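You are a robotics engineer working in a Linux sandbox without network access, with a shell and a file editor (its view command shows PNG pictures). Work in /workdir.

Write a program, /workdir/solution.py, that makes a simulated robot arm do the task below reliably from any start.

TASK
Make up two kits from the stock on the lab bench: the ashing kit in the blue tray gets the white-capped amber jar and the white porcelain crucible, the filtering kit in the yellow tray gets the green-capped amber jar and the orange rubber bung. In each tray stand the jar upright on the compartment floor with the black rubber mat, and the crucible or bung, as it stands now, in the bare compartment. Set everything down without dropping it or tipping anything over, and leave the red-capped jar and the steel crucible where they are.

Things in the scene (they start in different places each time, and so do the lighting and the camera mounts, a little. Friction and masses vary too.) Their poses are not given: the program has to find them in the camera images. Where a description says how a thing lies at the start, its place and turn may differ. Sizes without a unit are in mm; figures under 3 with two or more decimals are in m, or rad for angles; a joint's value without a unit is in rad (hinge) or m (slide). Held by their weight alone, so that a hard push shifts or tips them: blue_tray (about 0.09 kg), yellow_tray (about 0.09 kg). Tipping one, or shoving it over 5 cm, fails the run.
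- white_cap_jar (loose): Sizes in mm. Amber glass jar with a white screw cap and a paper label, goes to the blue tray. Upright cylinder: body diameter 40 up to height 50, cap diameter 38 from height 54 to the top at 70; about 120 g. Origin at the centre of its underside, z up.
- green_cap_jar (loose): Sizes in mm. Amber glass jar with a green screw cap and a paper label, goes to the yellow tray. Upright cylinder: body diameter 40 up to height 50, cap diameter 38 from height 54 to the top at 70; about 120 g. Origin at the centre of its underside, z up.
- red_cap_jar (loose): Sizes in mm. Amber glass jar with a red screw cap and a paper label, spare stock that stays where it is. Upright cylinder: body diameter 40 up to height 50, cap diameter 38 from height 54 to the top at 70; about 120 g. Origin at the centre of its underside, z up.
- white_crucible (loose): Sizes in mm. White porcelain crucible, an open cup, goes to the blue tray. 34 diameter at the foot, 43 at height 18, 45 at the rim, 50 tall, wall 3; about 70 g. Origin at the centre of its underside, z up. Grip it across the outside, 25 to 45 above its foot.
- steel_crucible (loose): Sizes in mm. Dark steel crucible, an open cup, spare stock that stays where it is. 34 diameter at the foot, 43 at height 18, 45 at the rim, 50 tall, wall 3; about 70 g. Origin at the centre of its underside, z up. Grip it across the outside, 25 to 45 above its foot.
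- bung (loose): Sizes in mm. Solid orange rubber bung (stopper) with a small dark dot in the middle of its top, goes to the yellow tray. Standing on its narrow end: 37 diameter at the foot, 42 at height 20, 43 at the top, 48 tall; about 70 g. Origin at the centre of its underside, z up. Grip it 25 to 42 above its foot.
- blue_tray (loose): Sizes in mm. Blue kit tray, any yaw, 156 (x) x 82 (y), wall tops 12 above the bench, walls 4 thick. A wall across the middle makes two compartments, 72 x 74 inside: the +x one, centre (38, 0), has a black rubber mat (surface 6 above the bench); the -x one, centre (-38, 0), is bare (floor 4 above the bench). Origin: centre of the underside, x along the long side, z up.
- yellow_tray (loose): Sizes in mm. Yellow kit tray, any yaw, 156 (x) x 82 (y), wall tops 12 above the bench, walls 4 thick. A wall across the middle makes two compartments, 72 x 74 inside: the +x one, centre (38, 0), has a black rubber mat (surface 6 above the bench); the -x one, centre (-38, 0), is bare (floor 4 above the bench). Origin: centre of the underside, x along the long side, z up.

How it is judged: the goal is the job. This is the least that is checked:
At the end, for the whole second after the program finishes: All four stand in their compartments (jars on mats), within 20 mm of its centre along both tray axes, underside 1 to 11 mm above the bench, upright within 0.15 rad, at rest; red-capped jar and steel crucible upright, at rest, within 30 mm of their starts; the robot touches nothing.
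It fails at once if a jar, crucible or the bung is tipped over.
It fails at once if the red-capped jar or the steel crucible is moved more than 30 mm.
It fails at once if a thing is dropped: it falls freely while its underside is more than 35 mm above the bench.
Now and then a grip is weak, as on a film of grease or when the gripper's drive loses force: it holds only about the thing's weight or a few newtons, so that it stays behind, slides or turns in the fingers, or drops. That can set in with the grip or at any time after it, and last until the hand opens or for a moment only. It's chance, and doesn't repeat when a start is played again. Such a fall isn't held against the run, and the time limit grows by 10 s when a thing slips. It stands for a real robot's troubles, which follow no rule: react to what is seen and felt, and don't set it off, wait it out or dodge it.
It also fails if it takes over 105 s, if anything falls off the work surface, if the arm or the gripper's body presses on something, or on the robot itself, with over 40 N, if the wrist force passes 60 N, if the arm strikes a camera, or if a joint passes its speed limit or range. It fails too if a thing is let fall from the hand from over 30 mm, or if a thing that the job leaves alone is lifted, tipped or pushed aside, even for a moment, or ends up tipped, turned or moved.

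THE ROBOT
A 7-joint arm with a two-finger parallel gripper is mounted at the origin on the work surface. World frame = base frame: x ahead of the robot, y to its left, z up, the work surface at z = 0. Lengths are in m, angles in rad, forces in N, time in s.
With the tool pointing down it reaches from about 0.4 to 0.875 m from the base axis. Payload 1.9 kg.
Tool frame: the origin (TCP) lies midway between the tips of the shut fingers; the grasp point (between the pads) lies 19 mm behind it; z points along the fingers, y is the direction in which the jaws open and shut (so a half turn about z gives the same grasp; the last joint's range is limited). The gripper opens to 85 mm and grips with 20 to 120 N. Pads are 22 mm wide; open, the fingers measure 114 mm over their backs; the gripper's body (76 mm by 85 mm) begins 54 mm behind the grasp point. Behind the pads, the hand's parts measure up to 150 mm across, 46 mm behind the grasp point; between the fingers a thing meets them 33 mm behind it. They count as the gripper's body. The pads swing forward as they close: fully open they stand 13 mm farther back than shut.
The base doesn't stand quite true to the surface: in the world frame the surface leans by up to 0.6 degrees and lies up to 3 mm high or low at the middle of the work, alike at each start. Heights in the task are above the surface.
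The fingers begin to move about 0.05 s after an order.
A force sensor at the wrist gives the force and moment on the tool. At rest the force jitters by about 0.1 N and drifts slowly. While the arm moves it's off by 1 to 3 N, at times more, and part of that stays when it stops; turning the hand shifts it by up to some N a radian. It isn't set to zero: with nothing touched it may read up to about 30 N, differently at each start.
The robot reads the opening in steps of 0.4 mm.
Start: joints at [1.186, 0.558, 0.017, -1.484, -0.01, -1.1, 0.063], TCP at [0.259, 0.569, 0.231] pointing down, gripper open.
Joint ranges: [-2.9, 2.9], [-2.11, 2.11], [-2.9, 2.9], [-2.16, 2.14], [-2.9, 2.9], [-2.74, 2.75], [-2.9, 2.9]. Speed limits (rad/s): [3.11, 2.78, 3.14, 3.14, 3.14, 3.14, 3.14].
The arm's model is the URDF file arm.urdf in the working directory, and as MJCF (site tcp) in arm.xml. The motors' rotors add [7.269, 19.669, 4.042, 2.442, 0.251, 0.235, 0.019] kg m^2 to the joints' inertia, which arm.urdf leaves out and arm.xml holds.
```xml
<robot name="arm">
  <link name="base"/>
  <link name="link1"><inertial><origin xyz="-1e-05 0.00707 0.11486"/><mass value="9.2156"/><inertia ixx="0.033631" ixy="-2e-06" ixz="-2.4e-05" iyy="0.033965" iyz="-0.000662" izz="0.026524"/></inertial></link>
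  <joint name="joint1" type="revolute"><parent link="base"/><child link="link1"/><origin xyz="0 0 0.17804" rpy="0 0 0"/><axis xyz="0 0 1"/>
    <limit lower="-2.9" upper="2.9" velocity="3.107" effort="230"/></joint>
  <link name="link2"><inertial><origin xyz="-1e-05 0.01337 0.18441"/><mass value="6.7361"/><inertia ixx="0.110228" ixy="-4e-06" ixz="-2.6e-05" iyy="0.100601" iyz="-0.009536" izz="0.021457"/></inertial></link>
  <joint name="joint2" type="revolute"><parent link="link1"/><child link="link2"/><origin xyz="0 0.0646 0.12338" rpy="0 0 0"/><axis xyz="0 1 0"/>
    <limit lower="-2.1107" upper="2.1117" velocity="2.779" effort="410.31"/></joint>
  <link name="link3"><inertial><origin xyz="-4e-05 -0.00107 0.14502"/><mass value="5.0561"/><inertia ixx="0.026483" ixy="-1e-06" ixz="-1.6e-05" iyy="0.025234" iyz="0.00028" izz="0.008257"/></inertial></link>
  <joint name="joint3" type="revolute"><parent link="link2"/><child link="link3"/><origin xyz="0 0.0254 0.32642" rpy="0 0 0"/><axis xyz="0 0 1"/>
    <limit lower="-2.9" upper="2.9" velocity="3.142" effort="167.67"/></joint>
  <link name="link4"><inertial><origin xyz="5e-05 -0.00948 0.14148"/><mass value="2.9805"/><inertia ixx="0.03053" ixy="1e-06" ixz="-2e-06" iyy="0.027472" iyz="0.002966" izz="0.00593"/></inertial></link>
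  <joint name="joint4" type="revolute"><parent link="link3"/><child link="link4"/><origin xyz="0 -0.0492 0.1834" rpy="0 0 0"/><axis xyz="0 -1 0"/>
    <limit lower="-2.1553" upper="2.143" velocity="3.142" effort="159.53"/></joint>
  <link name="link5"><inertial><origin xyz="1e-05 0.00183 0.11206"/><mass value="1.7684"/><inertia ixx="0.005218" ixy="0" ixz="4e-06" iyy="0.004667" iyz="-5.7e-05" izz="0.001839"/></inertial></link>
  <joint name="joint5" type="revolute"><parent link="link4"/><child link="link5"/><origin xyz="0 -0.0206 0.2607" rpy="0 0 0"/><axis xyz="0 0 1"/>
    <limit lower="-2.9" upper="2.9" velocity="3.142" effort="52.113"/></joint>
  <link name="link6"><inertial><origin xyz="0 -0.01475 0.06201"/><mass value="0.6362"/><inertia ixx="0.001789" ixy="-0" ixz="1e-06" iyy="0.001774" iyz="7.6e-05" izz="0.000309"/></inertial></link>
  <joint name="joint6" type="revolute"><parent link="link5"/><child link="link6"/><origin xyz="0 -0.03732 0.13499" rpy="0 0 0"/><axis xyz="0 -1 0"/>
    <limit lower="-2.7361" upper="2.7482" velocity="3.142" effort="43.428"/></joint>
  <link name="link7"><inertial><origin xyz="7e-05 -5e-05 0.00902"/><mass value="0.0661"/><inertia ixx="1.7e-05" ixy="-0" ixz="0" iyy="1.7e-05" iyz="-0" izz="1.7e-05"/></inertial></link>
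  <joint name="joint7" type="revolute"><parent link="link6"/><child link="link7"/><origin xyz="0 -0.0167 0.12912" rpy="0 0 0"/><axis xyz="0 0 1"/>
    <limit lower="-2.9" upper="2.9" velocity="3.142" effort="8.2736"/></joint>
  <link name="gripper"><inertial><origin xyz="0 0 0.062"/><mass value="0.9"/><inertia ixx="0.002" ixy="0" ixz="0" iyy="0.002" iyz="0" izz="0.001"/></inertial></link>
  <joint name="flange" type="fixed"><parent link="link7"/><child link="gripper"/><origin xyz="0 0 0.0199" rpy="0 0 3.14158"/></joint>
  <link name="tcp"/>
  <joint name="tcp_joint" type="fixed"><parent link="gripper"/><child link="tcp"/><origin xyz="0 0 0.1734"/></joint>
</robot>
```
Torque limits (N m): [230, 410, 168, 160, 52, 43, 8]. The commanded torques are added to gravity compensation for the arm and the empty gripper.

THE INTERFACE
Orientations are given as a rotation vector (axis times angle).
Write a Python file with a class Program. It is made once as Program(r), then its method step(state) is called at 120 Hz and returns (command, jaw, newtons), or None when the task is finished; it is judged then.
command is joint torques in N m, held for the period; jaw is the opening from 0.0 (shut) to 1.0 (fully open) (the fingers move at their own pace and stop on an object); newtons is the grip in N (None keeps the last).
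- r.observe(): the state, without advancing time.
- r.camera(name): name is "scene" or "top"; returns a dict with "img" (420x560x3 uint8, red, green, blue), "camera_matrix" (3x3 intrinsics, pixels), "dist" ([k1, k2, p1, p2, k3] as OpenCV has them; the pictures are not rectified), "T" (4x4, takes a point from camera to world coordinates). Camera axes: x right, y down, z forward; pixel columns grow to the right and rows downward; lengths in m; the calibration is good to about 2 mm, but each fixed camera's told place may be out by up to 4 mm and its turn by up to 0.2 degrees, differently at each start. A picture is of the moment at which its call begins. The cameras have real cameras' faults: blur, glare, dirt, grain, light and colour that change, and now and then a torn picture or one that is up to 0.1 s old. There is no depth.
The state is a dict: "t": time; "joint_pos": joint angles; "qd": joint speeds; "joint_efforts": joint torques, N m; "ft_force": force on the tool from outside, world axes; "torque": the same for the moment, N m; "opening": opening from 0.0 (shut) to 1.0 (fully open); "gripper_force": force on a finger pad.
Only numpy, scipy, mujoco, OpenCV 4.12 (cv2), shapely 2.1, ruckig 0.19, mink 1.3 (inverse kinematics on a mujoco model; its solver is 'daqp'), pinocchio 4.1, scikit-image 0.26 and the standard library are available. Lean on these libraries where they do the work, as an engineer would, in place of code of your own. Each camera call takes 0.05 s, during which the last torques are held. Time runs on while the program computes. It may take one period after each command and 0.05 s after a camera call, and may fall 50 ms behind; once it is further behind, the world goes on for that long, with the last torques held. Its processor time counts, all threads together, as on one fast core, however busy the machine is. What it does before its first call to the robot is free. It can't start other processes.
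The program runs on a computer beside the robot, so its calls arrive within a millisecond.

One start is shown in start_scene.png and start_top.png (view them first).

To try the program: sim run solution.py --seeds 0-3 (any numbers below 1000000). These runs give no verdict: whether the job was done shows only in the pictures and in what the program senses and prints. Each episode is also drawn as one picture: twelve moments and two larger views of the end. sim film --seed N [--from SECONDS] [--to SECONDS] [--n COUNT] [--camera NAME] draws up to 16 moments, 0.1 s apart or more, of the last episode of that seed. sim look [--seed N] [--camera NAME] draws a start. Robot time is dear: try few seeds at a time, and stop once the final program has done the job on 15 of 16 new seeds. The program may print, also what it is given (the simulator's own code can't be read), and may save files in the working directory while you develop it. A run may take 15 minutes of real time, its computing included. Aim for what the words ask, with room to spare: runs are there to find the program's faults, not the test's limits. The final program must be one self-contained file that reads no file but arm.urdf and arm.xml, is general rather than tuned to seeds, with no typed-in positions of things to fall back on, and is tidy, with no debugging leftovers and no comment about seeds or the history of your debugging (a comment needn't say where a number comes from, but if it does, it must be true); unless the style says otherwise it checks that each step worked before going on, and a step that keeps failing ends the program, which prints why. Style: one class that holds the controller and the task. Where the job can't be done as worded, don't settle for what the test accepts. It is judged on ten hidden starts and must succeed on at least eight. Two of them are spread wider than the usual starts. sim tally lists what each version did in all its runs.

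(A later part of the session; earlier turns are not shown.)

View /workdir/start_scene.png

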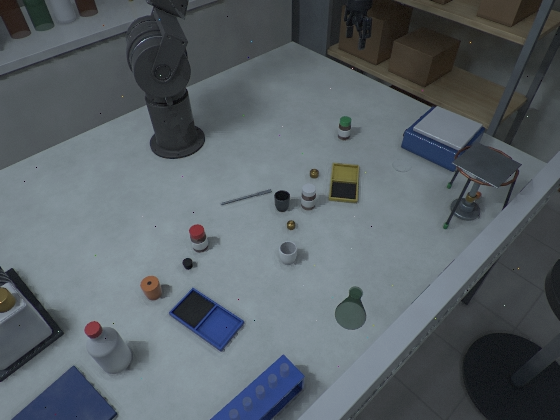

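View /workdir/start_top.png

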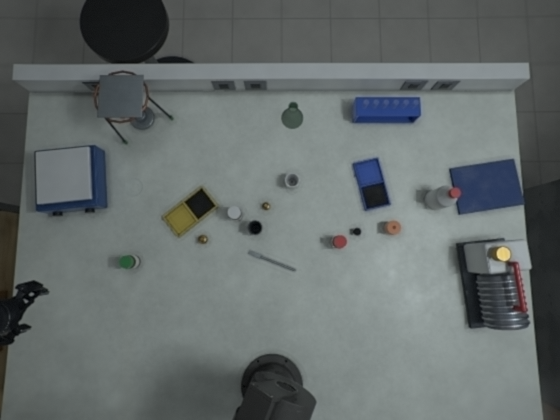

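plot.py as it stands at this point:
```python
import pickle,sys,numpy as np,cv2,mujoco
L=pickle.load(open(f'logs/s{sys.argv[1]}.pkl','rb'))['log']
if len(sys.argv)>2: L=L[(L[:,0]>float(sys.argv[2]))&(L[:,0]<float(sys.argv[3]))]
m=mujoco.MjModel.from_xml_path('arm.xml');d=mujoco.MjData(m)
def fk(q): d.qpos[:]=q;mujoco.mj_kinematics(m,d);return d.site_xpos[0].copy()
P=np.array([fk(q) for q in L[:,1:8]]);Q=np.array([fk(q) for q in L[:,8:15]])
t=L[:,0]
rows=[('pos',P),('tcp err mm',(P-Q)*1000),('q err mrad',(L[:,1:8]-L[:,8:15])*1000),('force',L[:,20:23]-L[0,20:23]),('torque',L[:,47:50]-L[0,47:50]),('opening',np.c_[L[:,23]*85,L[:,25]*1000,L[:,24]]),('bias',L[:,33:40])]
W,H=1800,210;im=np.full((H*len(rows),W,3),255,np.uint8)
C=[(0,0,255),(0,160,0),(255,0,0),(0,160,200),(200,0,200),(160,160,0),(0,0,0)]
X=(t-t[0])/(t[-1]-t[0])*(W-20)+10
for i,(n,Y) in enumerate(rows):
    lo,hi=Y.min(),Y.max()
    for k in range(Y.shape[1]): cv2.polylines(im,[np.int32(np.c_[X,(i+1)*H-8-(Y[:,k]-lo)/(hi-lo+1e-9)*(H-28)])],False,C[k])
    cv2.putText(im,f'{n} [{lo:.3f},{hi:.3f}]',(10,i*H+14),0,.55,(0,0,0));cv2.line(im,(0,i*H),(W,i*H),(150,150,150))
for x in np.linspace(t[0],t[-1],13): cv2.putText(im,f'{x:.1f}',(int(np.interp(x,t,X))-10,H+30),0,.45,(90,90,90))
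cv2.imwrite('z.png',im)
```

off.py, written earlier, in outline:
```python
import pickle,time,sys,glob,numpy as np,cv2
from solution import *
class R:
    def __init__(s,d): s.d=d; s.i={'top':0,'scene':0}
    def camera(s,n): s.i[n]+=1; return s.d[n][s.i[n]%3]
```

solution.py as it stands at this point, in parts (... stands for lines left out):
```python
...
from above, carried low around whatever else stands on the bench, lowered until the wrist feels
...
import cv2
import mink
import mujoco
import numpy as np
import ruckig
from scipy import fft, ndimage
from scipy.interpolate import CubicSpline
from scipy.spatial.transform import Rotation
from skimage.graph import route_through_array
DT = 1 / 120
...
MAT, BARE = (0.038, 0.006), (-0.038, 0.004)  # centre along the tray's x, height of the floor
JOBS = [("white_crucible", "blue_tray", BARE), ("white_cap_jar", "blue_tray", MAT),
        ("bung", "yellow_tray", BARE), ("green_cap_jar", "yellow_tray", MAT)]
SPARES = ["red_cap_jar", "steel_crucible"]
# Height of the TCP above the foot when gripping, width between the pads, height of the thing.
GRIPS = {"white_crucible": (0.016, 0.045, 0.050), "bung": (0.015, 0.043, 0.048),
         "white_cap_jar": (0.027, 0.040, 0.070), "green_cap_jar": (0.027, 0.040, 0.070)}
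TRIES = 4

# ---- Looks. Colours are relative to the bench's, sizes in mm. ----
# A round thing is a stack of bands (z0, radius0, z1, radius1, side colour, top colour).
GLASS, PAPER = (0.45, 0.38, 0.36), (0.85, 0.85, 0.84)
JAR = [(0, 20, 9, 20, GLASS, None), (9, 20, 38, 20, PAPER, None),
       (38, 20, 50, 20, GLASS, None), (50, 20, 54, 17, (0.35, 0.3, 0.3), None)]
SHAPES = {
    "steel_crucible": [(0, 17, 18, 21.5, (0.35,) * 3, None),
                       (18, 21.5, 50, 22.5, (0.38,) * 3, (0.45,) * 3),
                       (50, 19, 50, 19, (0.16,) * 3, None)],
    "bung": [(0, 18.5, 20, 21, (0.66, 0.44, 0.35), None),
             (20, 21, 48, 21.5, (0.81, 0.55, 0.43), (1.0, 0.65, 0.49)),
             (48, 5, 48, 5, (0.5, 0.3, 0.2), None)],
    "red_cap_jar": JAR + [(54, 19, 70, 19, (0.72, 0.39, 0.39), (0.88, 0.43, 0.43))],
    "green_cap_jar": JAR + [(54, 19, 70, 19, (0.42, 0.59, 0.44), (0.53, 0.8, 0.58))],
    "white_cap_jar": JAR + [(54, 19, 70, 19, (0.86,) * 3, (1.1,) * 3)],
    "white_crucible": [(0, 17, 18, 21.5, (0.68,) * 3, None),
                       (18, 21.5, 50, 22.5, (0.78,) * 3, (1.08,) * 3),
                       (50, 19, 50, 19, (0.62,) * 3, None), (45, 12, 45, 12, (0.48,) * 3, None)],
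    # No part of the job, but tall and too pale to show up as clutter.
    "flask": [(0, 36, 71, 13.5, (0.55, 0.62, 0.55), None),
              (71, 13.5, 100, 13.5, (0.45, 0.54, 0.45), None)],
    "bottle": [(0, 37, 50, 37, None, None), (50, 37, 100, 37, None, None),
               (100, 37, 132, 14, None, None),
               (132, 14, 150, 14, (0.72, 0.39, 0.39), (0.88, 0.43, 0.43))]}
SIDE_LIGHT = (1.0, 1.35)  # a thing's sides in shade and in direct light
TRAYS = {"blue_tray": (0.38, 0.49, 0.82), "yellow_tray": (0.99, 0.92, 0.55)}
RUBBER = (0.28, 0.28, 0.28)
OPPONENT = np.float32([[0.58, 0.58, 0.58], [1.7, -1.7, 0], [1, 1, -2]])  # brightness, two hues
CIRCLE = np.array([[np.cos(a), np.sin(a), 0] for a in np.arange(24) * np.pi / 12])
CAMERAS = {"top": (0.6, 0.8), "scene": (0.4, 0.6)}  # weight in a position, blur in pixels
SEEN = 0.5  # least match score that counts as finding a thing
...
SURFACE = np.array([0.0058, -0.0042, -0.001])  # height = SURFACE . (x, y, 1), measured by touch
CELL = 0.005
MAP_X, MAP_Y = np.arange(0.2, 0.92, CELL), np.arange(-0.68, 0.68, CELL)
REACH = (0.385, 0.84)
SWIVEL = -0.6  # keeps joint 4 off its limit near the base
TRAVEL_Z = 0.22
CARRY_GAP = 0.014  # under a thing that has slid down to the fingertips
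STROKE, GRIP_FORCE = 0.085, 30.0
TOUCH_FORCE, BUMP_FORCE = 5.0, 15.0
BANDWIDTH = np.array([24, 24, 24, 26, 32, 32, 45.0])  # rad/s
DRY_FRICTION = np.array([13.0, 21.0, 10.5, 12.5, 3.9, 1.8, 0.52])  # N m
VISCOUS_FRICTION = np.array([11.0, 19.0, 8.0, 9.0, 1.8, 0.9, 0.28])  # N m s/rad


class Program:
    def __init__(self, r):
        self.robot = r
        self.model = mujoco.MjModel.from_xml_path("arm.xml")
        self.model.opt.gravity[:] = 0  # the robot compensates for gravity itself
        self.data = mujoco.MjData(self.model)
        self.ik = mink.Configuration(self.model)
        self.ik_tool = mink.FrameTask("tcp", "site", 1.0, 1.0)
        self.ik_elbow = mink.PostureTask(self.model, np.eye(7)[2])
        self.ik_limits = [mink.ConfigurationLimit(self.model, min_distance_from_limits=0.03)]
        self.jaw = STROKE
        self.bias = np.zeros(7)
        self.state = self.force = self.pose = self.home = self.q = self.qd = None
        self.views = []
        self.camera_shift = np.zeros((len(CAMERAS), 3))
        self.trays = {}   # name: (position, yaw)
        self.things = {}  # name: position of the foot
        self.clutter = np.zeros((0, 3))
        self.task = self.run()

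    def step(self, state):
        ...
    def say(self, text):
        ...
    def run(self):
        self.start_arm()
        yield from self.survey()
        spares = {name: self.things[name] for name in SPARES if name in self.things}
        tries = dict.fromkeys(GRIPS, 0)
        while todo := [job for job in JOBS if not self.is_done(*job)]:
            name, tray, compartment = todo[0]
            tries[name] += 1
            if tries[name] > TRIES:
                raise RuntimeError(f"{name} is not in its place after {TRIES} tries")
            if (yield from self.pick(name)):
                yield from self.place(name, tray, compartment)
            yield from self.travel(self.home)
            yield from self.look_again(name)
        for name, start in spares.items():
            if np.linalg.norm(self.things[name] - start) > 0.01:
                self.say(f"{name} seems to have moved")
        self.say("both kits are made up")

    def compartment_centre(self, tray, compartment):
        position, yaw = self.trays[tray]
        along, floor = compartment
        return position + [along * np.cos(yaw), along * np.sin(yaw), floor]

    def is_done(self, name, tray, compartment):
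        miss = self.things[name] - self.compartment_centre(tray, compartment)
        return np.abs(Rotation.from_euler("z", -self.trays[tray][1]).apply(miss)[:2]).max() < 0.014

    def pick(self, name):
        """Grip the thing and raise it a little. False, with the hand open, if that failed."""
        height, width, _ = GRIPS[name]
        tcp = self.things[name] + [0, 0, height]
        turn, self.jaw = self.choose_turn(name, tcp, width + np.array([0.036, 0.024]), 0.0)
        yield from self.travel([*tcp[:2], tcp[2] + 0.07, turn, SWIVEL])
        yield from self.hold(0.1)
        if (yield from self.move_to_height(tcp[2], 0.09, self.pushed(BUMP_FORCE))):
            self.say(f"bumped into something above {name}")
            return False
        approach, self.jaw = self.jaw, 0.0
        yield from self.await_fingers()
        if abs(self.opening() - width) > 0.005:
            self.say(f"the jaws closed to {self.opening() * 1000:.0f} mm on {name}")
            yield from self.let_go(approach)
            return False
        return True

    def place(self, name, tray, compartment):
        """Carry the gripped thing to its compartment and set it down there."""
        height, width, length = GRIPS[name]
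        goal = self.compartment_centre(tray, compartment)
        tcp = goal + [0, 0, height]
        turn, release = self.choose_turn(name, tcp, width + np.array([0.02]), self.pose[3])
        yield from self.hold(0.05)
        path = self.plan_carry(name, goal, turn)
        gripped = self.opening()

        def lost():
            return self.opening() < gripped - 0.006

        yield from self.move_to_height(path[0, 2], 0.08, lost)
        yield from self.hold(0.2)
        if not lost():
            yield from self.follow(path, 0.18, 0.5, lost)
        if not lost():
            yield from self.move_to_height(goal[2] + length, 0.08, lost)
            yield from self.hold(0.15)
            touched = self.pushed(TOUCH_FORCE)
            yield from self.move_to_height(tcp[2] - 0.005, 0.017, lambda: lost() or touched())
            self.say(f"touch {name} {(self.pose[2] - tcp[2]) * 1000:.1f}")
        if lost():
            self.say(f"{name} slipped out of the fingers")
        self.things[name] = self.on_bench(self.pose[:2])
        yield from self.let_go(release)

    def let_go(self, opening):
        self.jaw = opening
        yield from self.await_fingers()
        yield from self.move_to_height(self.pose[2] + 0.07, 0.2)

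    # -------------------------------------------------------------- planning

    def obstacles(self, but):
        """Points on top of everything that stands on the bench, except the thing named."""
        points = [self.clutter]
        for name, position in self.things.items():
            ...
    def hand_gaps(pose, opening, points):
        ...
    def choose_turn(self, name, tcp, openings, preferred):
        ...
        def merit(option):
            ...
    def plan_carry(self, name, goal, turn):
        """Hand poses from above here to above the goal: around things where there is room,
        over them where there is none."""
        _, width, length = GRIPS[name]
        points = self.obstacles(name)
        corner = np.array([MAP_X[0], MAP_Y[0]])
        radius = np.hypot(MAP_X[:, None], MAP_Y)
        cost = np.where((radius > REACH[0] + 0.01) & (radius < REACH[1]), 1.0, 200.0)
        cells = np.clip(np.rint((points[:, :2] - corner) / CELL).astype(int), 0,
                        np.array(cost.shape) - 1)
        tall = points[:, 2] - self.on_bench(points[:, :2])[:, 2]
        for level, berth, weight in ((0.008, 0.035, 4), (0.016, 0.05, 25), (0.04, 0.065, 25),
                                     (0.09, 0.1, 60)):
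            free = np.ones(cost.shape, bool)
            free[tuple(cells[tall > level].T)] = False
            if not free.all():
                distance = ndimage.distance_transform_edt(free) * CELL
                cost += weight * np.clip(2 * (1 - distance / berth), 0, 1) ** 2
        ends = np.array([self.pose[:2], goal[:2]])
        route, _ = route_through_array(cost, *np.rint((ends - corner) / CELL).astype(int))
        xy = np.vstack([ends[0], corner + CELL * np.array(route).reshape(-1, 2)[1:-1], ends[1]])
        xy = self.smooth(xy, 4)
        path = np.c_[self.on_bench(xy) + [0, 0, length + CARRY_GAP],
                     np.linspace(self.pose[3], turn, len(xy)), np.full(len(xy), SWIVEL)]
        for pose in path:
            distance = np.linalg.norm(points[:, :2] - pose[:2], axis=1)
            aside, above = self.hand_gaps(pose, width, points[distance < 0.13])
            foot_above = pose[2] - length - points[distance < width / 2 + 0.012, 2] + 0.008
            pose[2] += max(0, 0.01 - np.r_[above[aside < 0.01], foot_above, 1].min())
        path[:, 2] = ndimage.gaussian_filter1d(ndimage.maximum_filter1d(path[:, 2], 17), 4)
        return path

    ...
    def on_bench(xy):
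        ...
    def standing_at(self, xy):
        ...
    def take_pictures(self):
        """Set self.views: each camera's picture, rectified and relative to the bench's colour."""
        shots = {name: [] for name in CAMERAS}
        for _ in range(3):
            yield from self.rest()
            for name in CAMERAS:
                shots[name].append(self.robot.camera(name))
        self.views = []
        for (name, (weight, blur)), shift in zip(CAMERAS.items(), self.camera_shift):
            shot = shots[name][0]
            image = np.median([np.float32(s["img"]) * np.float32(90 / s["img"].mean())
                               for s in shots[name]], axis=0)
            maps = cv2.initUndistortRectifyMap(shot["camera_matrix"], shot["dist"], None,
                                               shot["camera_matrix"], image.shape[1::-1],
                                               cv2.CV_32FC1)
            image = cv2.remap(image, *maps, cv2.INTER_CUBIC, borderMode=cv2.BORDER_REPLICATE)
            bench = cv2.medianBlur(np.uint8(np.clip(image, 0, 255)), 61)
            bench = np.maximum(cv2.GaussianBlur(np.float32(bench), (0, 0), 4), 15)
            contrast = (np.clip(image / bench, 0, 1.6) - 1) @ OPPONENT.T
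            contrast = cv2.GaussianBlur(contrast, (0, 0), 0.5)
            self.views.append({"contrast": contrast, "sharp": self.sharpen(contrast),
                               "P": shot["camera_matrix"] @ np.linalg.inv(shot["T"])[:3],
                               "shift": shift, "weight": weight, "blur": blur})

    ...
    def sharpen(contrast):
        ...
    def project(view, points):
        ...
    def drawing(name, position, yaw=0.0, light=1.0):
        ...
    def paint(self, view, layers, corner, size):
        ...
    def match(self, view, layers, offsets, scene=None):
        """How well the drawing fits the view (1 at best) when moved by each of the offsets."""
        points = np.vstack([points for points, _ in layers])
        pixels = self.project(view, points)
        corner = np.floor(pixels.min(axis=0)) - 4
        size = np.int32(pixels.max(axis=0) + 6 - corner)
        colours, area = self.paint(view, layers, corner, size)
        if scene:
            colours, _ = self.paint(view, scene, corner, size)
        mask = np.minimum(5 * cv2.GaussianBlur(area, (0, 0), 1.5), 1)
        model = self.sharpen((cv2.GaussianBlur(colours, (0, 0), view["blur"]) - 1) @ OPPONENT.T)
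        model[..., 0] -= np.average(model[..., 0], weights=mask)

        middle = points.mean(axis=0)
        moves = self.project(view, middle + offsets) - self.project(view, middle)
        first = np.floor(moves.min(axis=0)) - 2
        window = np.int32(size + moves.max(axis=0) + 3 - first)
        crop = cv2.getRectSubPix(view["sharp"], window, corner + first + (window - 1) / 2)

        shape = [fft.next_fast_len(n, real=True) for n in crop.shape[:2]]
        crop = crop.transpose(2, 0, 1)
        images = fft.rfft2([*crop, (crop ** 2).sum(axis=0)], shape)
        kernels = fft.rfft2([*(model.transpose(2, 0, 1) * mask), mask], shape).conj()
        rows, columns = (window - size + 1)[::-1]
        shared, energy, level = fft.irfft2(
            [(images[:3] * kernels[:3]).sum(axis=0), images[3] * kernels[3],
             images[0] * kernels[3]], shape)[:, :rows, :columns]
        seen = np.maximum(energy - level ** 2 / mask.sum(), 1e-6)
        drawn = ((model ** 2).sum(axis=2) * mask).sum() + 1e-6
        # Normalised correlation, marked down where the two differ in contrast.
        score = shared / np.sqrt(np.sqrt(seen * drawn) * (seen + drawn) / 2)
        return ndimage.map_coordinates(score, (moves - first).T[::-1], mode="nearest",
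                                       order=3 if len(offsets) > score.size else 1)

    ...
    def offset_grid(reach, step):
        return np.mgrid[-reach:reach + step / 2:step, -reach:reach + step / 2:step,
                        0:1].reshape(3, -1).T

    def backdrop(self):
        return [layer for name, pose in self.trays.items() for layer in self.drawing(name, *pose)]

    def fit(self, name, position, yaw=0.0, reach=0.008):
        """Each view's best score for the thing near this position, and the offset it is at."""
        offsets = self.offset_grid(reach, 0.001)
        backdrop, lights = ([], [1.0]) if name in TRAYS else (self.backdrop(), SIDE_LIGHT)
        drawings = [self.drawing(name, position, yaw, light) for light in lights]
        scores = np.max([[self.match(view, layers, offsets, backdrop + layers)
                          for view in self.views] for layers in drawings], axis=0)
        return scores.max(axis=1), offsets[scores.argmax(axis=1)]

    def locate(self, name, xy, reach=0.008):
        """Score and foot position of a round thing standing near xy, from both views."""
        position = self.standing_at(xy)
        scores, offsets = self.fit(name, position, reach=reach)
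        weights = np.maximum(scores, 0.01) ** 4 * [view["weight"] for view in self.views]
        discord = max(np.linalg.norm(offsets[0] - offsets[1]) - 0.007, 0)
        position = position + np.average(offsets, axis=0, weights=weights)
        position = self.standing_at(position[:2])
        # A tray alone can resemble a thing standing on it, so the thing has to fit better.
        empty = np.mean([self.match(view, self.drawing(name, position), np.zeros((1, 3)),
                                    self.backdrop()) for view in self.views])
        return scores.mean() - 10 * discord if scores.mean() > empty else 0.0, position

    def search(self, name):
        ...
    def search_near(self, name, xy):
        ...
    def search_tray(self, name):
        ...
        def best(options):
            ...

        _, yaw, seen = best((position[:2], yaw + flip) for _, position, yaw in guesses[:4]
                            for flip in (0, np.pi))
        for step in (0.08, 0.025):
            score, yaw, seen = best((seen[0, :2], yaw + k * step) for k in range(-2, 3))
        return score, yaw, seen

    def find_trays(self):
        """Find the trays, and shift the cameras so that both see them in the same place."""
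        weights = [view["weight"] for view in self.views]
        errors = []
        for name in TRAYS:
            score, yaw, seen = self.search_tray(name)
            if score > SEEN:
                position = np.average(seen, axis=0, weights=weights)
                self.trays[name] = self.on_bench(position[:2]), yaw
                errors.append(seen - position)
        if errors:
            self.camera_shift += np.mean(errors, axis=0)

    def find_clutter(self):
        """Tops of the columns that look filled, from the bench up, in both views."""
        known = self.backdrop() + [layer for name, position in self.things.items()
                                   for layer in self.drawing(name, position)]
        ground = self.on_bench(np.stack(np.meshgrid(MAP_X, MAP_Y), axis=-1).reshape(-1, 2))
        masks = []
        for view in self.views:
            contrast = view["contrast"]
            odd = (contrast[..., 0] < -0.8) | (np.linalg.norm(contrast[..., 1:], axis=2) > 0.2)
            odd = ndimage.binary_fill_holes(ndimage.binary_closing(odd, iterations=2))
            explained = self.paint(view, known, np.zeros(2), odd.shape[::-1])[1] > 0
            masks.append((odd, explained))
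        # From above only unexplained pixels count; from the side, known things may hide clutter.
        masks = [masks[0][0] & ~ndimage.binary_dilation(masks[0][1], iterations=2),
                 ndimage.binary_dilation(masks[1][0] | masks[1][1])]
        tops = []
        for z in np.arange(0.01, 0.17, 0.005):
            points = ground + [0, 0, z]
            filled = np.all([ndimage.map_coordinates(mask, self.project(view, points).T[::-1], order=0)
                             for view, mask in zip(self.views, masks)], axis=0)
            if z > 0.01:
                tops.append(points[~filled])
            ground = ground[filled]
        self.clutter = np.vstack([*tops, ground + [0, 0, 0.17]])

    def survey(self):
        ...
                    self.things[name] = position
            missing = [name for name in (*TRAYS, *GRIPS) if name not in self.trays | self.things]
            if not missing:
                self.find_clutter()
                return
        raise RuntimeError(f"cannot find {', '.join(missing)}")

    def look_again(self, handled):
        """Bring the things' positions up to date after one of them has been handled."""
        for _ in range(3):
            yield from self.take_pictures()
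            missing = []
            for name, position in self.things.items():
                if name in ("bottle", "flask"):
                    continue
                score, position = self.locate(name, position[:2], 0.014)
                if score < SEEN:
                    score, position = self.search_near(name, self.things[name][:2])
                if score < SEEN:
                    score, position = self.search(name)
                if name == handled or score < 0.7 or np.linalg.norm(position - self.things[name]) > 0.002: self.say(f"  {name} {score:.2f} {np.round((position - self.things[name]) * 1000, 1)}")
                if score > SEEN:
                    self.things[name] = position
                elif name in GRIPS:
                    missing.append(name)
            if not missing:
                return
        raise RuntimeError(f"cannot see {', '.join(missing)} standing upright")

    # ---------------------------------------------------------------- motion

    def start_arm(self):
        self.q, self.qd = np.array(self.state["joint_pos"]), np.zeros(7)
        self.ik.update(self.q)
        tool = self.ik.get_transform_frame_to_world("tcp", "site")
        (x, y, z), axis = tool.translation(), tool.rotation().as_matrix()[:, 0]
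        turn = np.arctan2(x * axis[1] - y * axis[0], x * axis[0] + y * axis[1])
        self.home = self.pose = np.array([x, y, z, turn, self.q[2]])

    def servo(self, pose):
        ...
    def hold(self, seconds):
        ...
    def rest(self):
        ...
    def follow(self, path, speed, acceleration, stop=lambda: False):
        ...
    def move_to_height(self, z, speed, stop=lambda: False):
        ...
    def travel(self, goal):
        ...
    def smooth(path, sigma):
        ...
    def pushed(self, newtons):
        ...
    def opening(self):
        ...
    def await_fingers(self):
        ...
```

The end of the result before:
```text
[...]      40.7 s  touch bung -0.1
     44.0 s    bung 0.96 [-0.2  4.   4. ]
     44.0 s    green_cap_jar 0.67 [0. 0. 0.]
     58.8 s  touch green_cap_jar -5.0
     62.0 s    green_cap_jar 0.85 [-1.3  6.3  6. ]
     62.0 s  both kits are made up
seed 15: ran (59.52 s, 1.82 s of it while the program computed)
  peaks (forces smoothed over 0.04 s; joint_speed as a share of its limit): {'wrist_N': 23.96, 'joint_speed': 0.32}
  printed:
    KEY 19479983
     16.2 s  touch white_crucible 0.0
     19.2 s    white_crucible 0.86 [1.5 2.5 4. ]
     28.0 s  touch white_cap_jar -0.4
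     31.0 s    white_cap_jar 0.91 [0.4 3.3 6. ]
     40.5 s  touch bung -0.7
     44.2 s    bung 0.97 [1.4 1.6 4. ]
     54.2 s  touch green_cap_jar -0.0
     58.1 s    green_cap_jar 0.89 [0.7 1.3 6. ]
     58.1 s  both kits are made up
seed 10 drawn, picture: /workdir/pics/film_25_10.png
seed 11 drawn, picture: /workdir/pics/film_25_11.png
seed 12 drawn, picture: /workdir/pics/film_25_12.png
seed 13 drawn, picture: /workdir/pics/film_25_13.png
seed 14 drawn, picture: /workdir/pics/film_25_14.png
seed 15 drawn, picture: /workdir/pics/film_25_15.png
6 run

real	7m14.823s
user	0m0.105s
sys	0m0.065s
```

```bash
cd /workdir; python plot.py 13 19 29; cp z.png z1.png; python plot.py 14 46 60; sim tally | tail -5; python - <<'E'
import pickle,numpy as np
for s in (1,2,10,11,12,13,14,15):
    L=pickle.load(open(f'logs/s{s}.pkl','rb'))['log']
    g=(L[:,25]==0); e=np.flatnonzero(np.diff(g.astype(int)))
    for a,b in zip(e[::2],e[1::2]):
        M=L[a+70:b]; print(s,'%.1f'%L[a,0],'open %.1f %.1f'%(M[:,23].min()*85,M[:,23].max()*85),'gf %.1f %.1f'%(M[:,24].min(),M[:,24].max()),'Fclose %.1f'%(L[a:a+70,22].max()-L[a,22]),'Fz end %.1f'%(L[b-3:b+5,22].max()-L[b-60,22]))
E
```

View /workdir/z1.png

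View /workdir/pics/film_25_14.png

```text
version 2, cap.py: 14 runs, on seeds 2-15; peak wrist force 0 N, highest fall 0 mm, largest shift of a thing to be left alone 0 mm
version 3, dev.py: 1 runs, on seeds 1; peak wrist force 28 N, highest fall 0 mm, largest shift of a thing to be left alone 0 mm
version 4, dev.py: 2 runs, on seeds 1-2; peak wrist force 19 N, highest fall 0 mm, largest shift of a thing to be left alone 0 mm
version 5, dev.py: 6 runs, on seeds 10-15; peak wrist force 33 N, highest fall 0 mm, largest shift of a thing to be left alone 0 mm
The program as it stands hasn't run.
1 5.0 open 43.5 43.5 gf 30.6 31.2 Fclose 18.1 Fz end 15.8
1 16.0 open 38.8 38.8 gf 30.4 32.0 Fclose 18.7 Fz end 4.5
1 29.7 open 41.3 41.3 gf 30.4 31.5 Fclose 21.3 Fz end 16.6
1 41.7 open 38.5 38.5 gf 30.4 31.5 Fclose 27.2 Fz end 11.3
2 4.9 open 44.2 44.2 gf 30.6 31.3 Fclose 21.3 Fz end 15.0
2 16.5 open 38.5 38.5 gf 30.7 31.9 Fclose 25.9 Fz end 14.9
2 30.2 open 41.3 41.3 gf 30.5 31.4 Fclose 13.7 Fz end 15.3
2 41.7 open 38.5 38.5 gf 30.5 31.7 Fclose 25.9 Fz end 15.1
10 5.7 open 44.2 44.2 gf 30.6 31.7 Fclose 20.4 Fz end 19.3
10 20.0 open 38.8 38.8 gf 30.3 32.0 Fclose 24.9 Fz end 22.8
10 32.7 open 41.3 41.3 gf 30.4 31.6 Fclose 12.4 Fz end 17.2
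10 49.5 open 38.5 38.5 gf 30.3 32.0 Fclose 27.7 Fz end 21.5
11 5.9 open 43.8 43.8 gf 30.6 32.2 Fclose 18.6 Fz end 25.8
11 18.9 open 38.5 38.5 gf 30.3 34.0 Fclose 27.2 Fz end 40.6
11 32.0 open 41.7 41.7 gf 30.5 31.7 Fclose 22.4 Fz end 19.4
11 48.9 open 38.5 38.5 gf 30.3 31.8 Fclose 23.9 Fz end 17.1
12 5.2 open 43.5 43.5 gf 30.6 31.8 Fclose 22.7 Fz end 20.9
12 21.2 open 38.5 38.5 gf 30.3 31.7 Fclose 24.6 Fz end 17.0
12 34.9 open 41.7 41.7 gf 30.4 31.7 Fclose 19.1 Fz end 20.9
12 49.6 open 38.8 38.8 gf 30.3 32.0 Fclose 20.5 Fz end 20.6
13 5.7 open 43.5 43.5 gf 30.6 32.1 Fclose 16.0 Fz end 25.0
13 18.5 open 38.5 38.8 gf 24.1 30.7 Fclose 28.1 Fz end 3.5
13 35.7 open 41.7 41.7 gf 30.5 31.6 Fclose 21.2 Fz end 17.5
13 48.9 open 38.8 38.8 gf 30.2 31.9 Fclose 16.4 Fz end 21.0
14 5.1 open 43.8 43.8 gf 30.6 31.8 Fclose 21.0 Fz end 21.9
14 20.1 open 38.5 38.5 gf 30.3 32.5 Fclose 27.9 Fz end 24.4
14 34.7 open 41.3 41.3 gf 30.5 32.0 Fclose 14.1 Fz end 20.9
14 48.5 open 38.5 38.8 gf 22.1 31.3 Fclose 27.1 Fz end 2.8
15 6.6 open 43.8 43.8 gf 30.6 31.9 Fclose 20.0 Fz end 21.4
15 22.2 open 38.8 38.8 gf 30.3 32.6 Fclose 22.2 Fz end 30.1
15 34.8 open 41.3 41.3 gf 30.4 32.6 Fclose 18.9 Fz end 28.5
15 47.6 open 38.8 38.8 gf 30.4 32.0 Fclose 24.8 Fz end 21.9
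```

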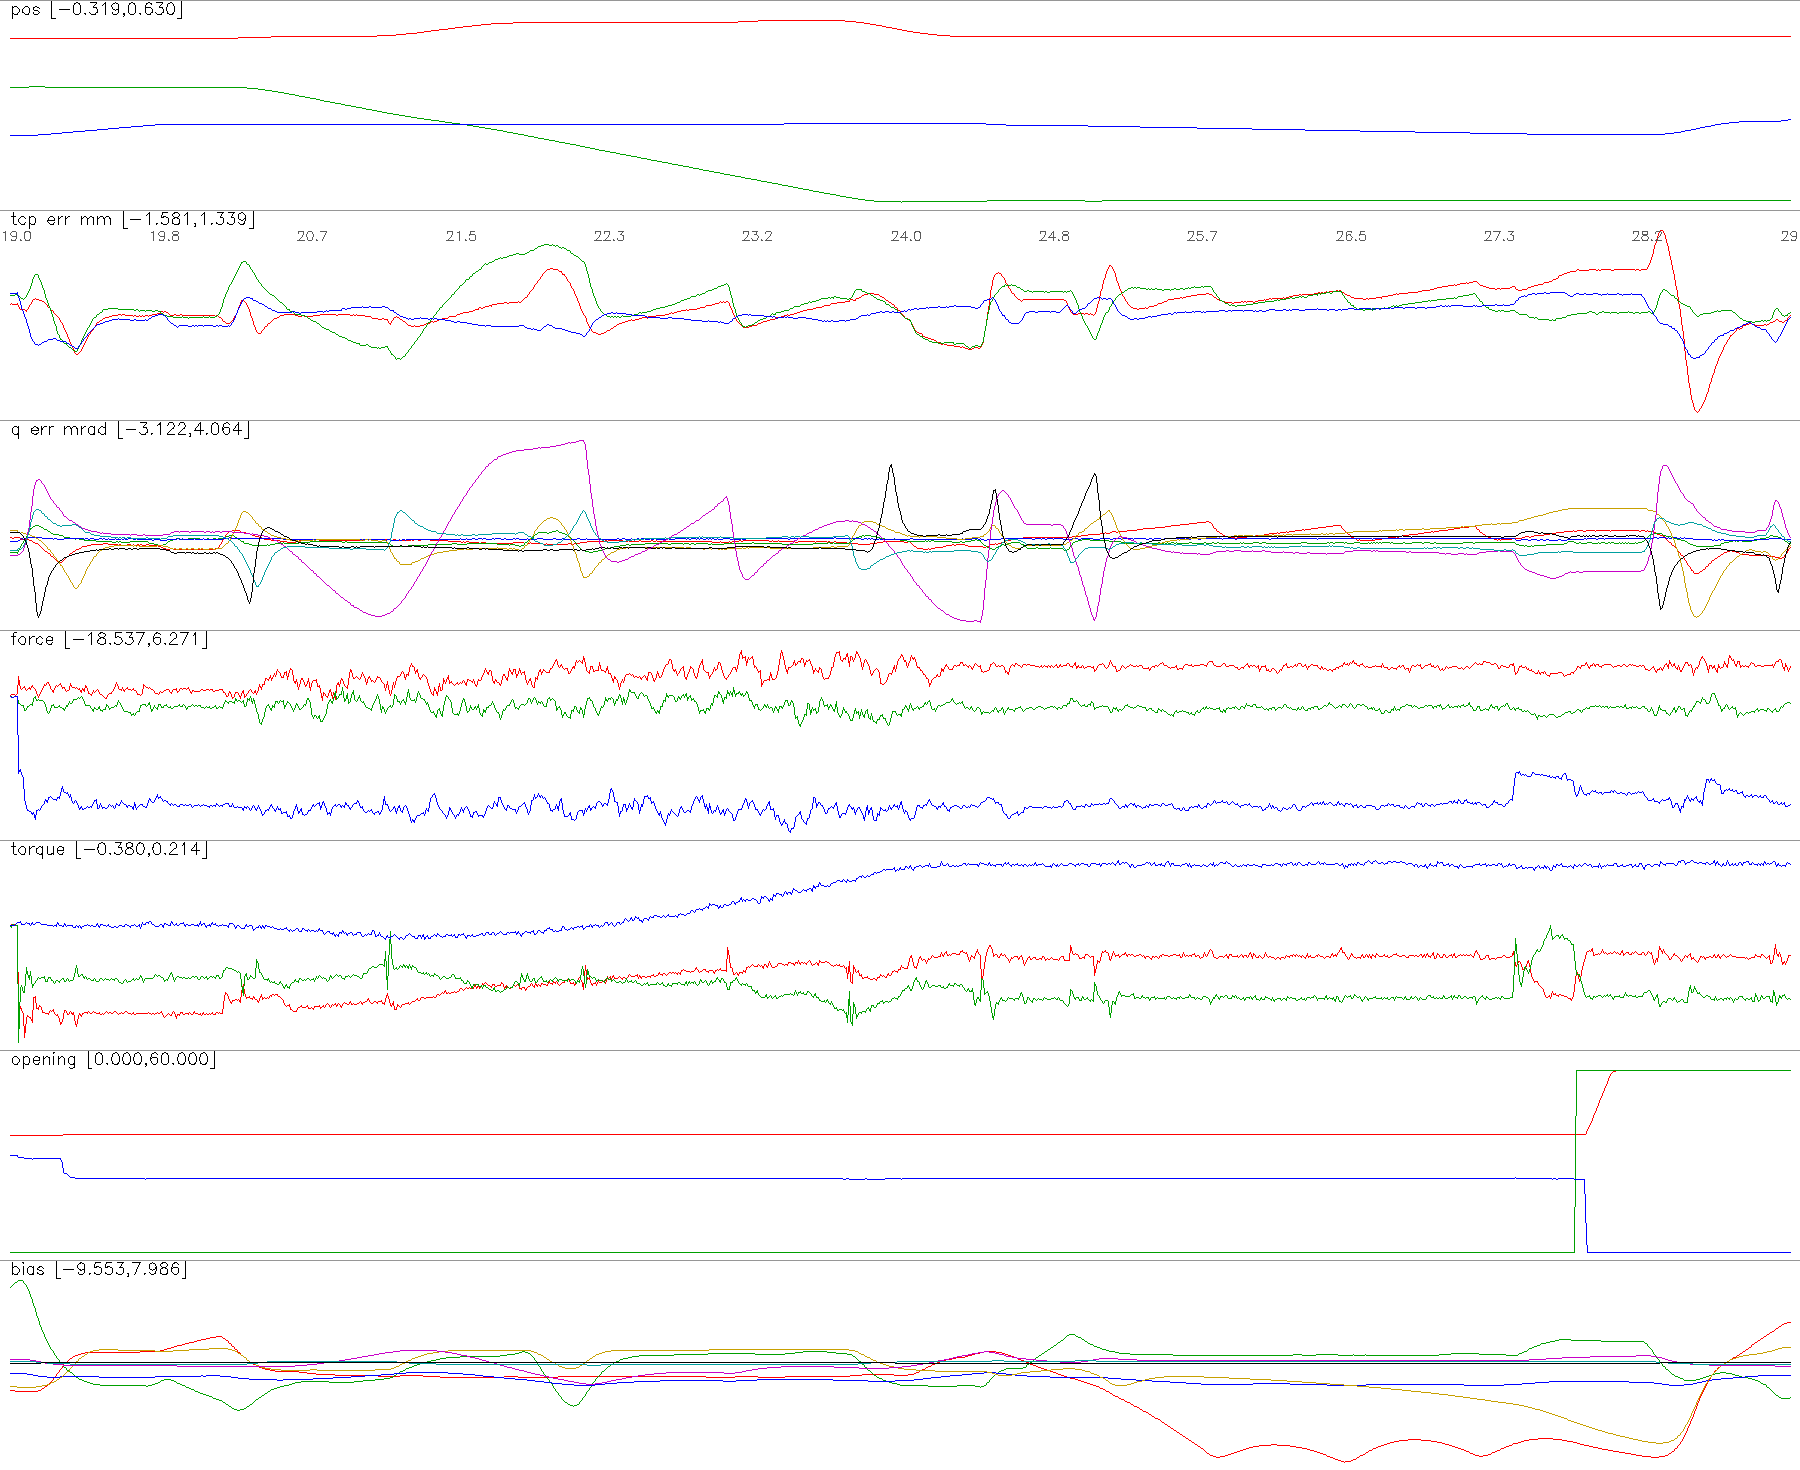

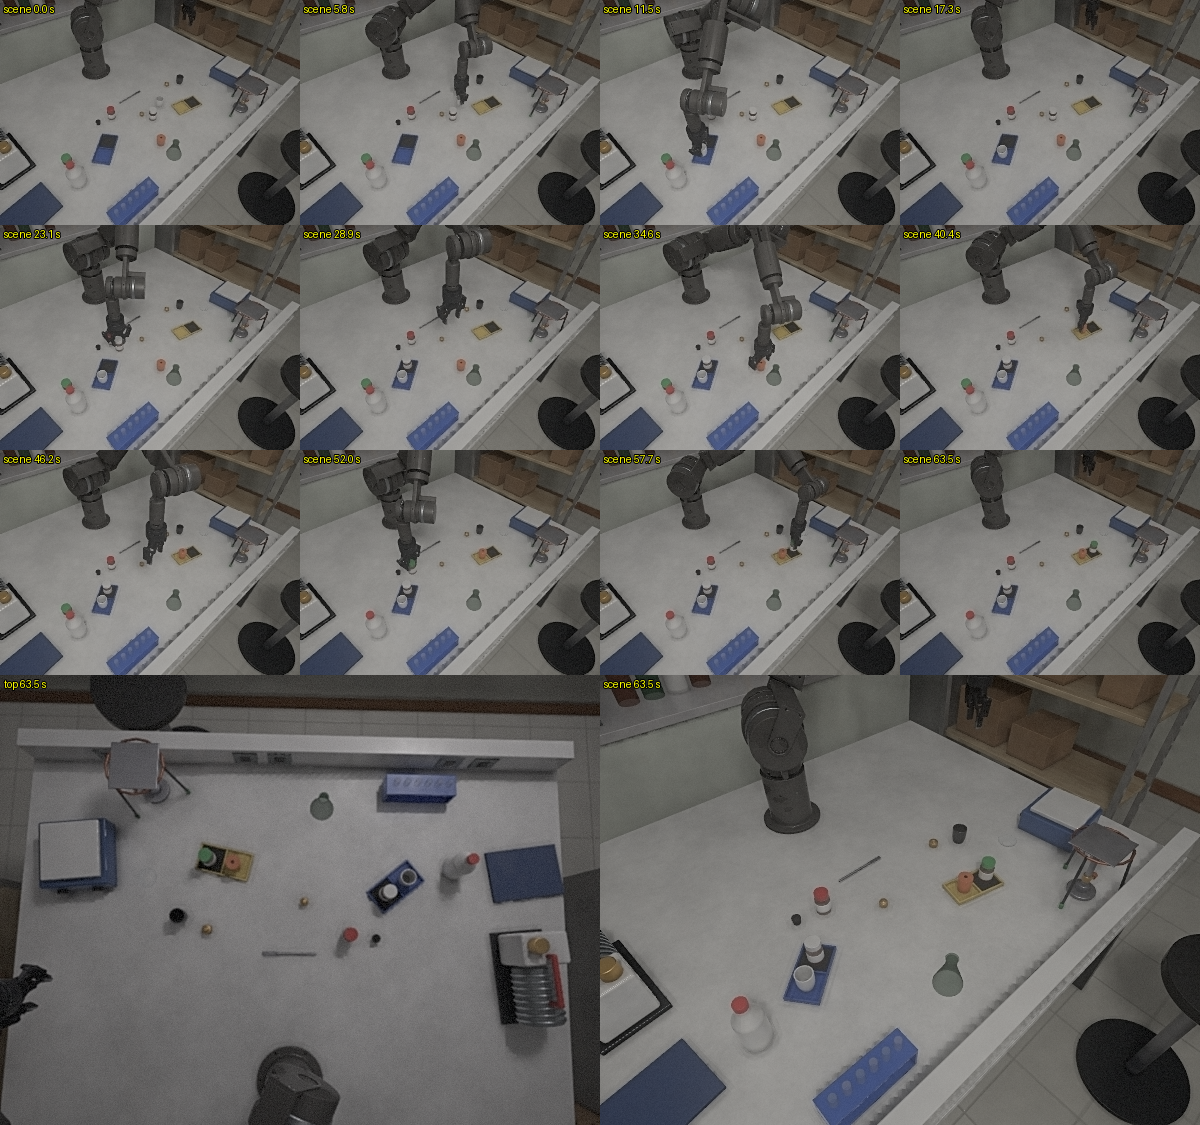

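```bash
cd /workdir; python - <<'E'
s=open('solution.py').read()
def rep(a,b):
    global s
    assert s.count(a)==1,a
    s=s.replace(a,b)
def span(a,b,new):
    global s
    i=s.index(a); j=s.index(b,i); s=s[:i]+new+s[j:]

# shapes: tall bystanders first
i=s.index('    # No part of the job'); j=s.index('SIDE_LIGHT')
tall=s[i:j].replace(']}\n','],\n'); s=s[:i].rstrip().rstrip(',')+'}\n'+s[j:]
rep('SHAPES = {\n','SHAPES = {\n'+tall)
rep("side colour, top colour).\n","side colour, top colour);\n# a face without a colour is not drawn. Things are looked for in this order.\n")
rep("TOUCH_FORCE, BUMP_FORCE = 5.0, 15.0","LIGHT_TOUCH, FIRM_TOUCH, BUMP = 2.0, 6.0, 15.0  # N")
rep("self.pushed(BUMP_FORCE)","self.pushed(BUMP)")
rep('"site", 1.0, 1.0)','"site", 1.0, 0.3)')
rep("np.eye(7)[2])","0.1 * np.eye(7)[2])")
rep('"""Grip the thing and raise it a little. False, with the hand open, if that failed."""','"""Grip the thing. False, with the hand open, if that failed."""')
span("    def place(","    def let_go(",'''    def place(self, name, tray, compartment):
        """Carry the gripped thing to its compartment, or as far as it stays in the fingers."""
        height, width, length = GRIPS[name]
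        goal = self.compartment_centre(tray, compartment)
        turn, release = self.choose_turn(name, goal + [0, 0, height], [width + 0.02], self.pose[3])
        yield from self.hold(0.05)
        path = self.plan_carry(name, goal, turn)
        gripped = self.opening()

        def lost():
            return self.opening() < gripped - 0.006

        for stage in (self.move_to_height(path[0, 2], 0.08, lost), self.hold(0.2),
                      self.follow(path, 0.18, 0.5, lost),
                      self.move_to_height(goal[2] + length, 0.08, lost), self.hold(0.15),
                      self.set_down(goal[2] + height, lost)):
            yield from stage
            if lost():
                self.say(f"{name} slipped out of the fingers")
                break
        self.things[name] = self.standing_at(self.pose[:2])
        yield from self.let_go(release)

    def set_down(self, z, lost):
        """Lower until the tray bears the thing: at TCP height z, or sooner if it has slid down."""
        firm = self.pushed(FIRM_TOUCH)
        while (yield from self.move_to_height(z + 0.003, 0.017, lambda: lost() or firm())):
            yield from self.hold(0.1)
            if lost() or firm():
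                return
        light = self.pushed(LIGHT_TOUCH)
        yield from self.move_to_height(z - 0.004, 0.008, lambda: lost() or firm() or light())

''')
rep('''        over them where there is none."""''','''        over them where there is none. The hand is so high that a slipping thing leaves the
        fingers before it can drag on anything, and no higher, so that its fall is short."""''')
rep('''        for level, berth, weight in''','''        # Things taller than each level add to the cost within a berth around them.
        for level, berth, weight in''')
rep('''"shift": shift, "weight": weight, "blur": blur})''','''"eye": shot["T"][:3, 3], "shift": shift, "weight": weight,
                               "blur": blur})''')
rep('''        """How well the drawing fits the view (1 at best) when moved by each of the offsets."""''','''        """How well the drawing fits the view (1 at best) when moved by each of the offsets.
        If a scene is given, that is painted instead, and compared within the drawing's outline."""''')
span("    def locate(","    def find_trays(",'''    def visibility(self, view, name, points):
        """For each point of the named thing: 1 if the camera sees it past the others, else 0."""
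        rays = view["eye"] - points
        clear = np.ones(len(points))
        for other, position in self.things.items():
            if other != name:
                share = ((position - points) * rays)[:, :2].sum(1) / (rays[:, :2] ** 2).sum(1)
                nearest = (points + np.maximum(share, 0)[:, None] * rays - position) * 1000
                profile = np.array([band[2:4] for band in SHAPES[other]])
                radius = np.interp(nearest[:, 2], *profile.T, right=0)
                clear[np.hypot(nearest[:, 0], nearest[:, 1]) < radius] = 0
        return clear

    def is_free(self, name, xy):
        """Whether no other thing stands at each of these places."""
        free = np.ones(len(xy), bool)
        for other, position in self.things.items():
            if other != name:
                free &= np.linalg.norm(xy - position[:2], axis=1) > 0.03
        return free

    def locate(self, name, xy):
        """Score and foot position of a round thing standing near xy, from both views."""
        position = self.standing_at(xy)
        scores, offsets = self.fit(name, position, 0.0, 0.012)
        upper_part = np.vstack([CIRCLE * 0.015 + [0, 0, SHAPES[name][-1][2] * z / 1000]
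                                for z in (0.5, 1)])
        sight = np.array([max(self.visibility(view, name, position + upper_part).mean() ** 2, 0.05)
                          for view in self.views])
        weights = sight * np.maximum(scores, 0.01) ** 4 * [view["weight"] for view in self.views]
        position = self.standing_at((position + np.average(offsets, 0, weights))[:2])
        score = np.average(scores, weights=sight)
        # A tray alone can resemble a thing standing on it, so the thing has to fit better.
        empty = [self.match(view, self.drawing(name, position), np.zeros((1, 3)), self.backdrop())[0]
                 for view in self.views]
        if score < np.average(empty, weights=sight):
            return 0.0, position
        discord = max(np.linalg.norm(offsets[0] - offsets[1]) - 0.007, 0)
        return score - 10 * discord * sight.min(), position

    def search(self, name):
        """Score and position of the best match for a round thing on the open bench."""
        offsets = self.offset_grid(0.092, 0.004)
        places, scores = [], []
        for x in (0.3, 0.48, 0.66, 0.84):
            for y in np.arange(-3, 4) * 0.18:
                centre = self.on_bench([x, y])
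                layers = self.drawing(name, centre)
                places.append(centre + offsets)
                scores.append([self.match(view, layers, offsets) for view in self.views])
        places = np.vstack(places)
        top = places + [0, 0, SHAPES[name][-1][2] * 0.75 / 1000]
        sight = [self.visibility(view, name, top) + 0.3 for view in self.views]
        scores = np.average(np.hstack(scores), axis=0, weights=sight)
        radius = np.linalg.norm(places, axis=1)
        scores[(radius < 0.35) | (radius > 0.89) | ~self.is_free(name, places[:, :2])] = -np.inf
        for position, yaw in self.trays.values():
            local = Rotation.from_euler("z", -yaw).apply(places - position)
            scores[(np.abs(local[:, :2]) < [0.085, 0.048]).all(axis=1)] = -np.inf
        found = []
        for _ in range(8):
            place = places[scores.argmax()]
            scores[np.linalg.norm(places - place, axis=1) < 0.025] = -np.inf
            found.append(self.locate(name, place[:2]))
        return max(found, key=lambda result: result[0])

    def search_near(self, name):
        """The same around the place where the thing was left, on the trays as well."""
        left = self.things[name][:2]
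        places = left + self.offset_grid(0.06, 0.02)[:, :2]
        found = [self.locate(name, xy) for xy in places[self.is_free(name, places)]]
        _, position = max(found, key=lambda f: f[0] - np.linalg.norm(f[1][:2] - left))
        return self.locate(name, position[:2])

    def fit_tray(self, name, guesses):
        """From (xy, yaw) guesses: the tray's score, its yaw, and its position in each view."""
        def best(options):
            fits = []
            for xy, yaw in options:
                position = self.on_bench(xy)
                scores, moves = self.fit(name, position, yaw, 0.022)
                fits.append((scores.mean(), yaw, position + moves))
            return max(fits, key=lambda result: result[0])

        score, yaw, seen = best(guesses)
        for step in (0.08, 0.025):
            score, yaw, seen = best([(seen[0, :2], yaw + k * step) for k in range(-2, 3)])
        return score, yaw, seen

    def search_tray(self, name):
        offsets = self.offset_grid(0.12, 0.006)
        guesses = []
        for x in (0.44, 0.68):
            for y in np.arange(-2, 3) * 0.24:
                centre = self.on_bench([x, y])
                for yaw in np.arange(20) * np.pi / 10:
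                    layers = self.drawing(name, centre, yaw)
                    scores = sum(self.match(view, layers, offsets) for view in self.views)
                    guesses.append((scores.max(), centre + offsets[scores.argmax()], yaw))
        guesses.sort(key=lambda guess: -guess[0])
        return self.fit_tray(name, [(position[:2], yaw + flip) for _, position, yaw in guesses[:5]
                                    for flip in (0, np.pi)])

''')
rep("def fit(self, name, position, yaw=0.0, reach=0.008):","def fit(self, name, position, yaw, reach):")
rep("self.camera_shift += np.mean(errors, axis=0)","self.camera_shift += np.mean(errors, axis=0)  # in place: the views share its rows")
span("        masks = []\n","        tops = []",'''        odd, explained = [], []
        for view in self.views:
            contrast = view["contrast"]
            mask = (contrast[..., 0] < -0.8) | (np.linalg.norm(contrast[..., 1:], axis=2) > 0.2)
            odd.append(ndimage.binary_fill_holes(ndimage.binary_closing(mask, iterations=2)))
            explained.append(self.paint(view, known, np.zeros(2), mask.shape[::-1])[1] > 0)
        # From above only unexplained pixels count; from the side, known things may hide clutter.
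        masks = [odd[0] & ~ndimage.binary_dilation(explained[0], iterations=2),
                 ndimage.binary_dilation(odd[1] | explained[1])]
''')
rep('''            filled = np.all([ndimage.map_coordinates(mask, self.project(view, points).T[::-1], order=0)
                             for view, mask in zip(self.views, masks)], axis=0)''','''            filled = np.ones(len(points), bool)
            for view, mask in zip(self.views, masks):
                filled &= ndimage.map_coordinates(mask, self.project(view, points).T[::-1], order=0)''')
span("    def look_again(","    # ------",'''    def look_again(self, handled):
        """Bring all positions up to date after a thing has been handled."""
        for _ in range(3):
            yield from self.take_pictures()
            self.follow_trays()
            score, position = self.search_near(handled)
            if score > SEEN:
                self.things[handled] = position
                break
        else:
            raise RuntimeError(f"cannot see {handled} standing where it was left")
        for name in (*GRIPS, *SPARES):
            if name != handled and name in self.things:
                score, position = self.locate(name, self.things[name][:2])
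                if score > SEEN:
                    self.things[name] = position

    def follow_trays(self):
        """Take up a tray's new place if it has clearly been shifted."""
        for name, (position, yaw) in self.trays.items():
            score, new_yaw, seen = self.fit_tray(name, [(position[:2], yaw)])
            shifts = np.linalg.norm((seen - position)[:, :2], axis=1)
            if score > SEEN and (shifts.min() > 0.005 or abs(new_yaw - yaw) > 0.12):
                self.say(f"{name} has shifted")
                self.trays[name] = self.on_bench(seen.mean(axis=0)[:2]), new_yaw

''')
span("        for name, start in spares.items():","    def compartment_centre",'''            self.report(name, tray, compartment)
        for name, start in spares.items():
            if np.linalg.norm(self.things[name] - start) > 0.01:
                self.say(f"{name} seems to have moved")
        self.say("both kits are made up")

''')
span("    def is_done(","    def pick(",'''    def miss(self, name, tray, compartment):
        """How far the thing is from its compartment's centre, along the worse of the tray's axes."""
        offset = self.things[name] - self.compartment_centre(tray, compartment)
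        return np.abs(Rotation.from_euler("z", -self.trays[tray][1]).apply(offset)[:2]).max()

''')
rep("if not self.is_done(*job)]","if self.miss(*job) > PLACED]")
rep("            self.report(name, tray, compartment)\n",'''            self.say(f"{name} stands {self.miss(*todo[0]) * 1000:.0f} mm from its place")\n''')
rep("TRIES = 4\n","PLACED = 0.013  # a thing this near its compartment's centre is in place\nTRIES = 4\n")
open('solution.py','w').write(s)
E
cat > rel.py <<'E'
from off import *
for s in sys.argv[1:]:
    D=pickle.load(open(f'logs/s{s}.pkl','rb')); sh=D['shots']
    p=load(1); mk=lambda k:R({n:[c for _,m,c in sh[6*k:6*k+6] if m==n] for n in CAMERAS})
    p.robot=mk(0)
    for _ in p.survey(): pass
    o=[]
    for k,j in enumerate(JOBS):
        p.robot=mk(k+1); p.things[j[0]]=p.compartment_centre(*j[1:])+[.02,-.03,0]; t=time.process_time()
        for _ in p.look_again(j[0]): pass
        o.append(f'{p.miss(*j)*1000:.1f}/{p.locate(j[0],p.things[j[0]][:2])[0]:.2f}')
    print(s,o,time.process_time()-t)
    for n,(pos,yaw) in p.trays.items():
        sc,y,seen=p.fit_tray(n,[(pos[:2],yaw)]); print('   ',n,round(sc,2),round(y-yaw,3),((seen-pos)[:,:2]*1000).ravel())
E
export OMP_NUM_THREADS=1; python off.py 0 1 2 3 4 5 6 7 >a.txt & python off.py 8 9 10 11 12 13 14 15 > b.txt & python rel.py 1 2 10 11 >c.txt & python rel.py 12 13 14 15 >d.txt; wait; cat a.txt b.txt c.txt d.txt
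```

```text
1 ['3.4/0.84', '4.3/0.92', '4.5/0.96', '4.7/0.90'] 1.2288500070000001
    blue_tray 0.63 -0.025 [1. 0. 1. 0.]
    yellow_tray 0.77 0.025 [ 1.  0. -1.  1.]
2 ['2.0/0.78', '2.5/0.88', '2.7/0.92', '1.5/0.88'] 1.2672462499999995
    blue_tray 0.51 0.0 [1. 0. 0. 0.]
    yellow_tray 0.78 0.0 [ 1. -1. -1.  0.]
10 ['2.5/0.84', '2.6/0.93', '1.4/0.89', '1.4/0.91'] 1.7599098190000007
    blue_tray 0.68 0.0 [ 0.  0. -1.  0.]
    yellow_tray 0.76 0.0 [ 1. -1.  1.  0.]
11 ['3.2/0.86', '1.0/0.91', '1.7/0.95', '2.0/0.93'] 1.2471661499999982
    blue_tray 0.65 0.0 [ 0.  0. -1.  0.]
    yellow_tray 0.74 0.0 [1. 1. 1. 1.]
12 ['2.1/0.80', '0.5/0.94', '2.8/0.96', '3.1/0.87'] 1.0551311259999991
    blue_tray 0.58 0.0 [ 0. -1.  0.  0.]
    yellow_tray 0.75 0.0 [1. 1. 0. 1.]
13 ['1.5/0.87', '1.3/0.93', '1.4/0.95', '1.4/0.90'] 1.165897373
    blue_tray 0.63 0.025 [1. 0. 1. 1.]
    yellow_tray 0.81 0.025 [0. 1. 0. 0.]
14 ['2.8/0.84', '2.5/0.92', '4.9/0.96', '6.2/0.91'] 1.3316156869999958
    blue_tray 0.61 0.0 [ 1.  0.  0. -1.]
    yellow_tray 0.8 0.025 [ 2.  0. -1.  0.]
15 ['2.7/0.87', '3.2/0.91', '2.1/0.97', '1.9/0.89'] 1.3548155599999987
    blue_tray 0.67 -0.025 [0. 1. 0. 0.]
    yellow_tray 0.79 0.0 [ 1.  0. -1.  1.]
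Traceback (most recent call last):
  File "/workdir/off.py", line 18, in <module>
    sc=p.search(n)[0]; pos=p.things.get(n); p.things['x']=pos if pos is not None else np.zeros(3); s2=p.search(n)[0]; del p.things['x']
                                                                                                      ~~~~~~~~^^^
  File "/workdir/solution.py", line 472, in search
    sight = [self.visibility(view, name, top) + 0.3 for view in self.views]
             ~~~~~~~~~~~~~~~^^^^^^^^^^^^^^^^^
  File "/workdir/solution.py", line 428, in visibility
    profile = np.array([band[2:4] for band in SHAPES[other]])
                                              ~~~~~~^^^^^^^
KeyError: 'x'
Traceback (most recent call last):
  File "/workdir/off.py", line 18, in <module>
    sc=p.search(n)[0]; pos=p.things.get(n); p.things['x']=pos if pos is not None else np.zeros(3); s2=p.search(n)[0]; del p.things['x']
                                                                                                      ~~~~~~~~^^^
  File "/workdir/solution.py", line 472, in search
    sight = [self.visibility(view, name, top) + 0.3 for view in self.views]
             ~~~~~~~~~~~~~~~^^^^^^^^^^^^^^^^^
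  File "/workdir/solution.py", line 428, in visibility
    profile = np.array([band[2:4] for band in SHAPES[other]])
                                              ~~~~~~^^^^^^^
KeyError: 'x'
```

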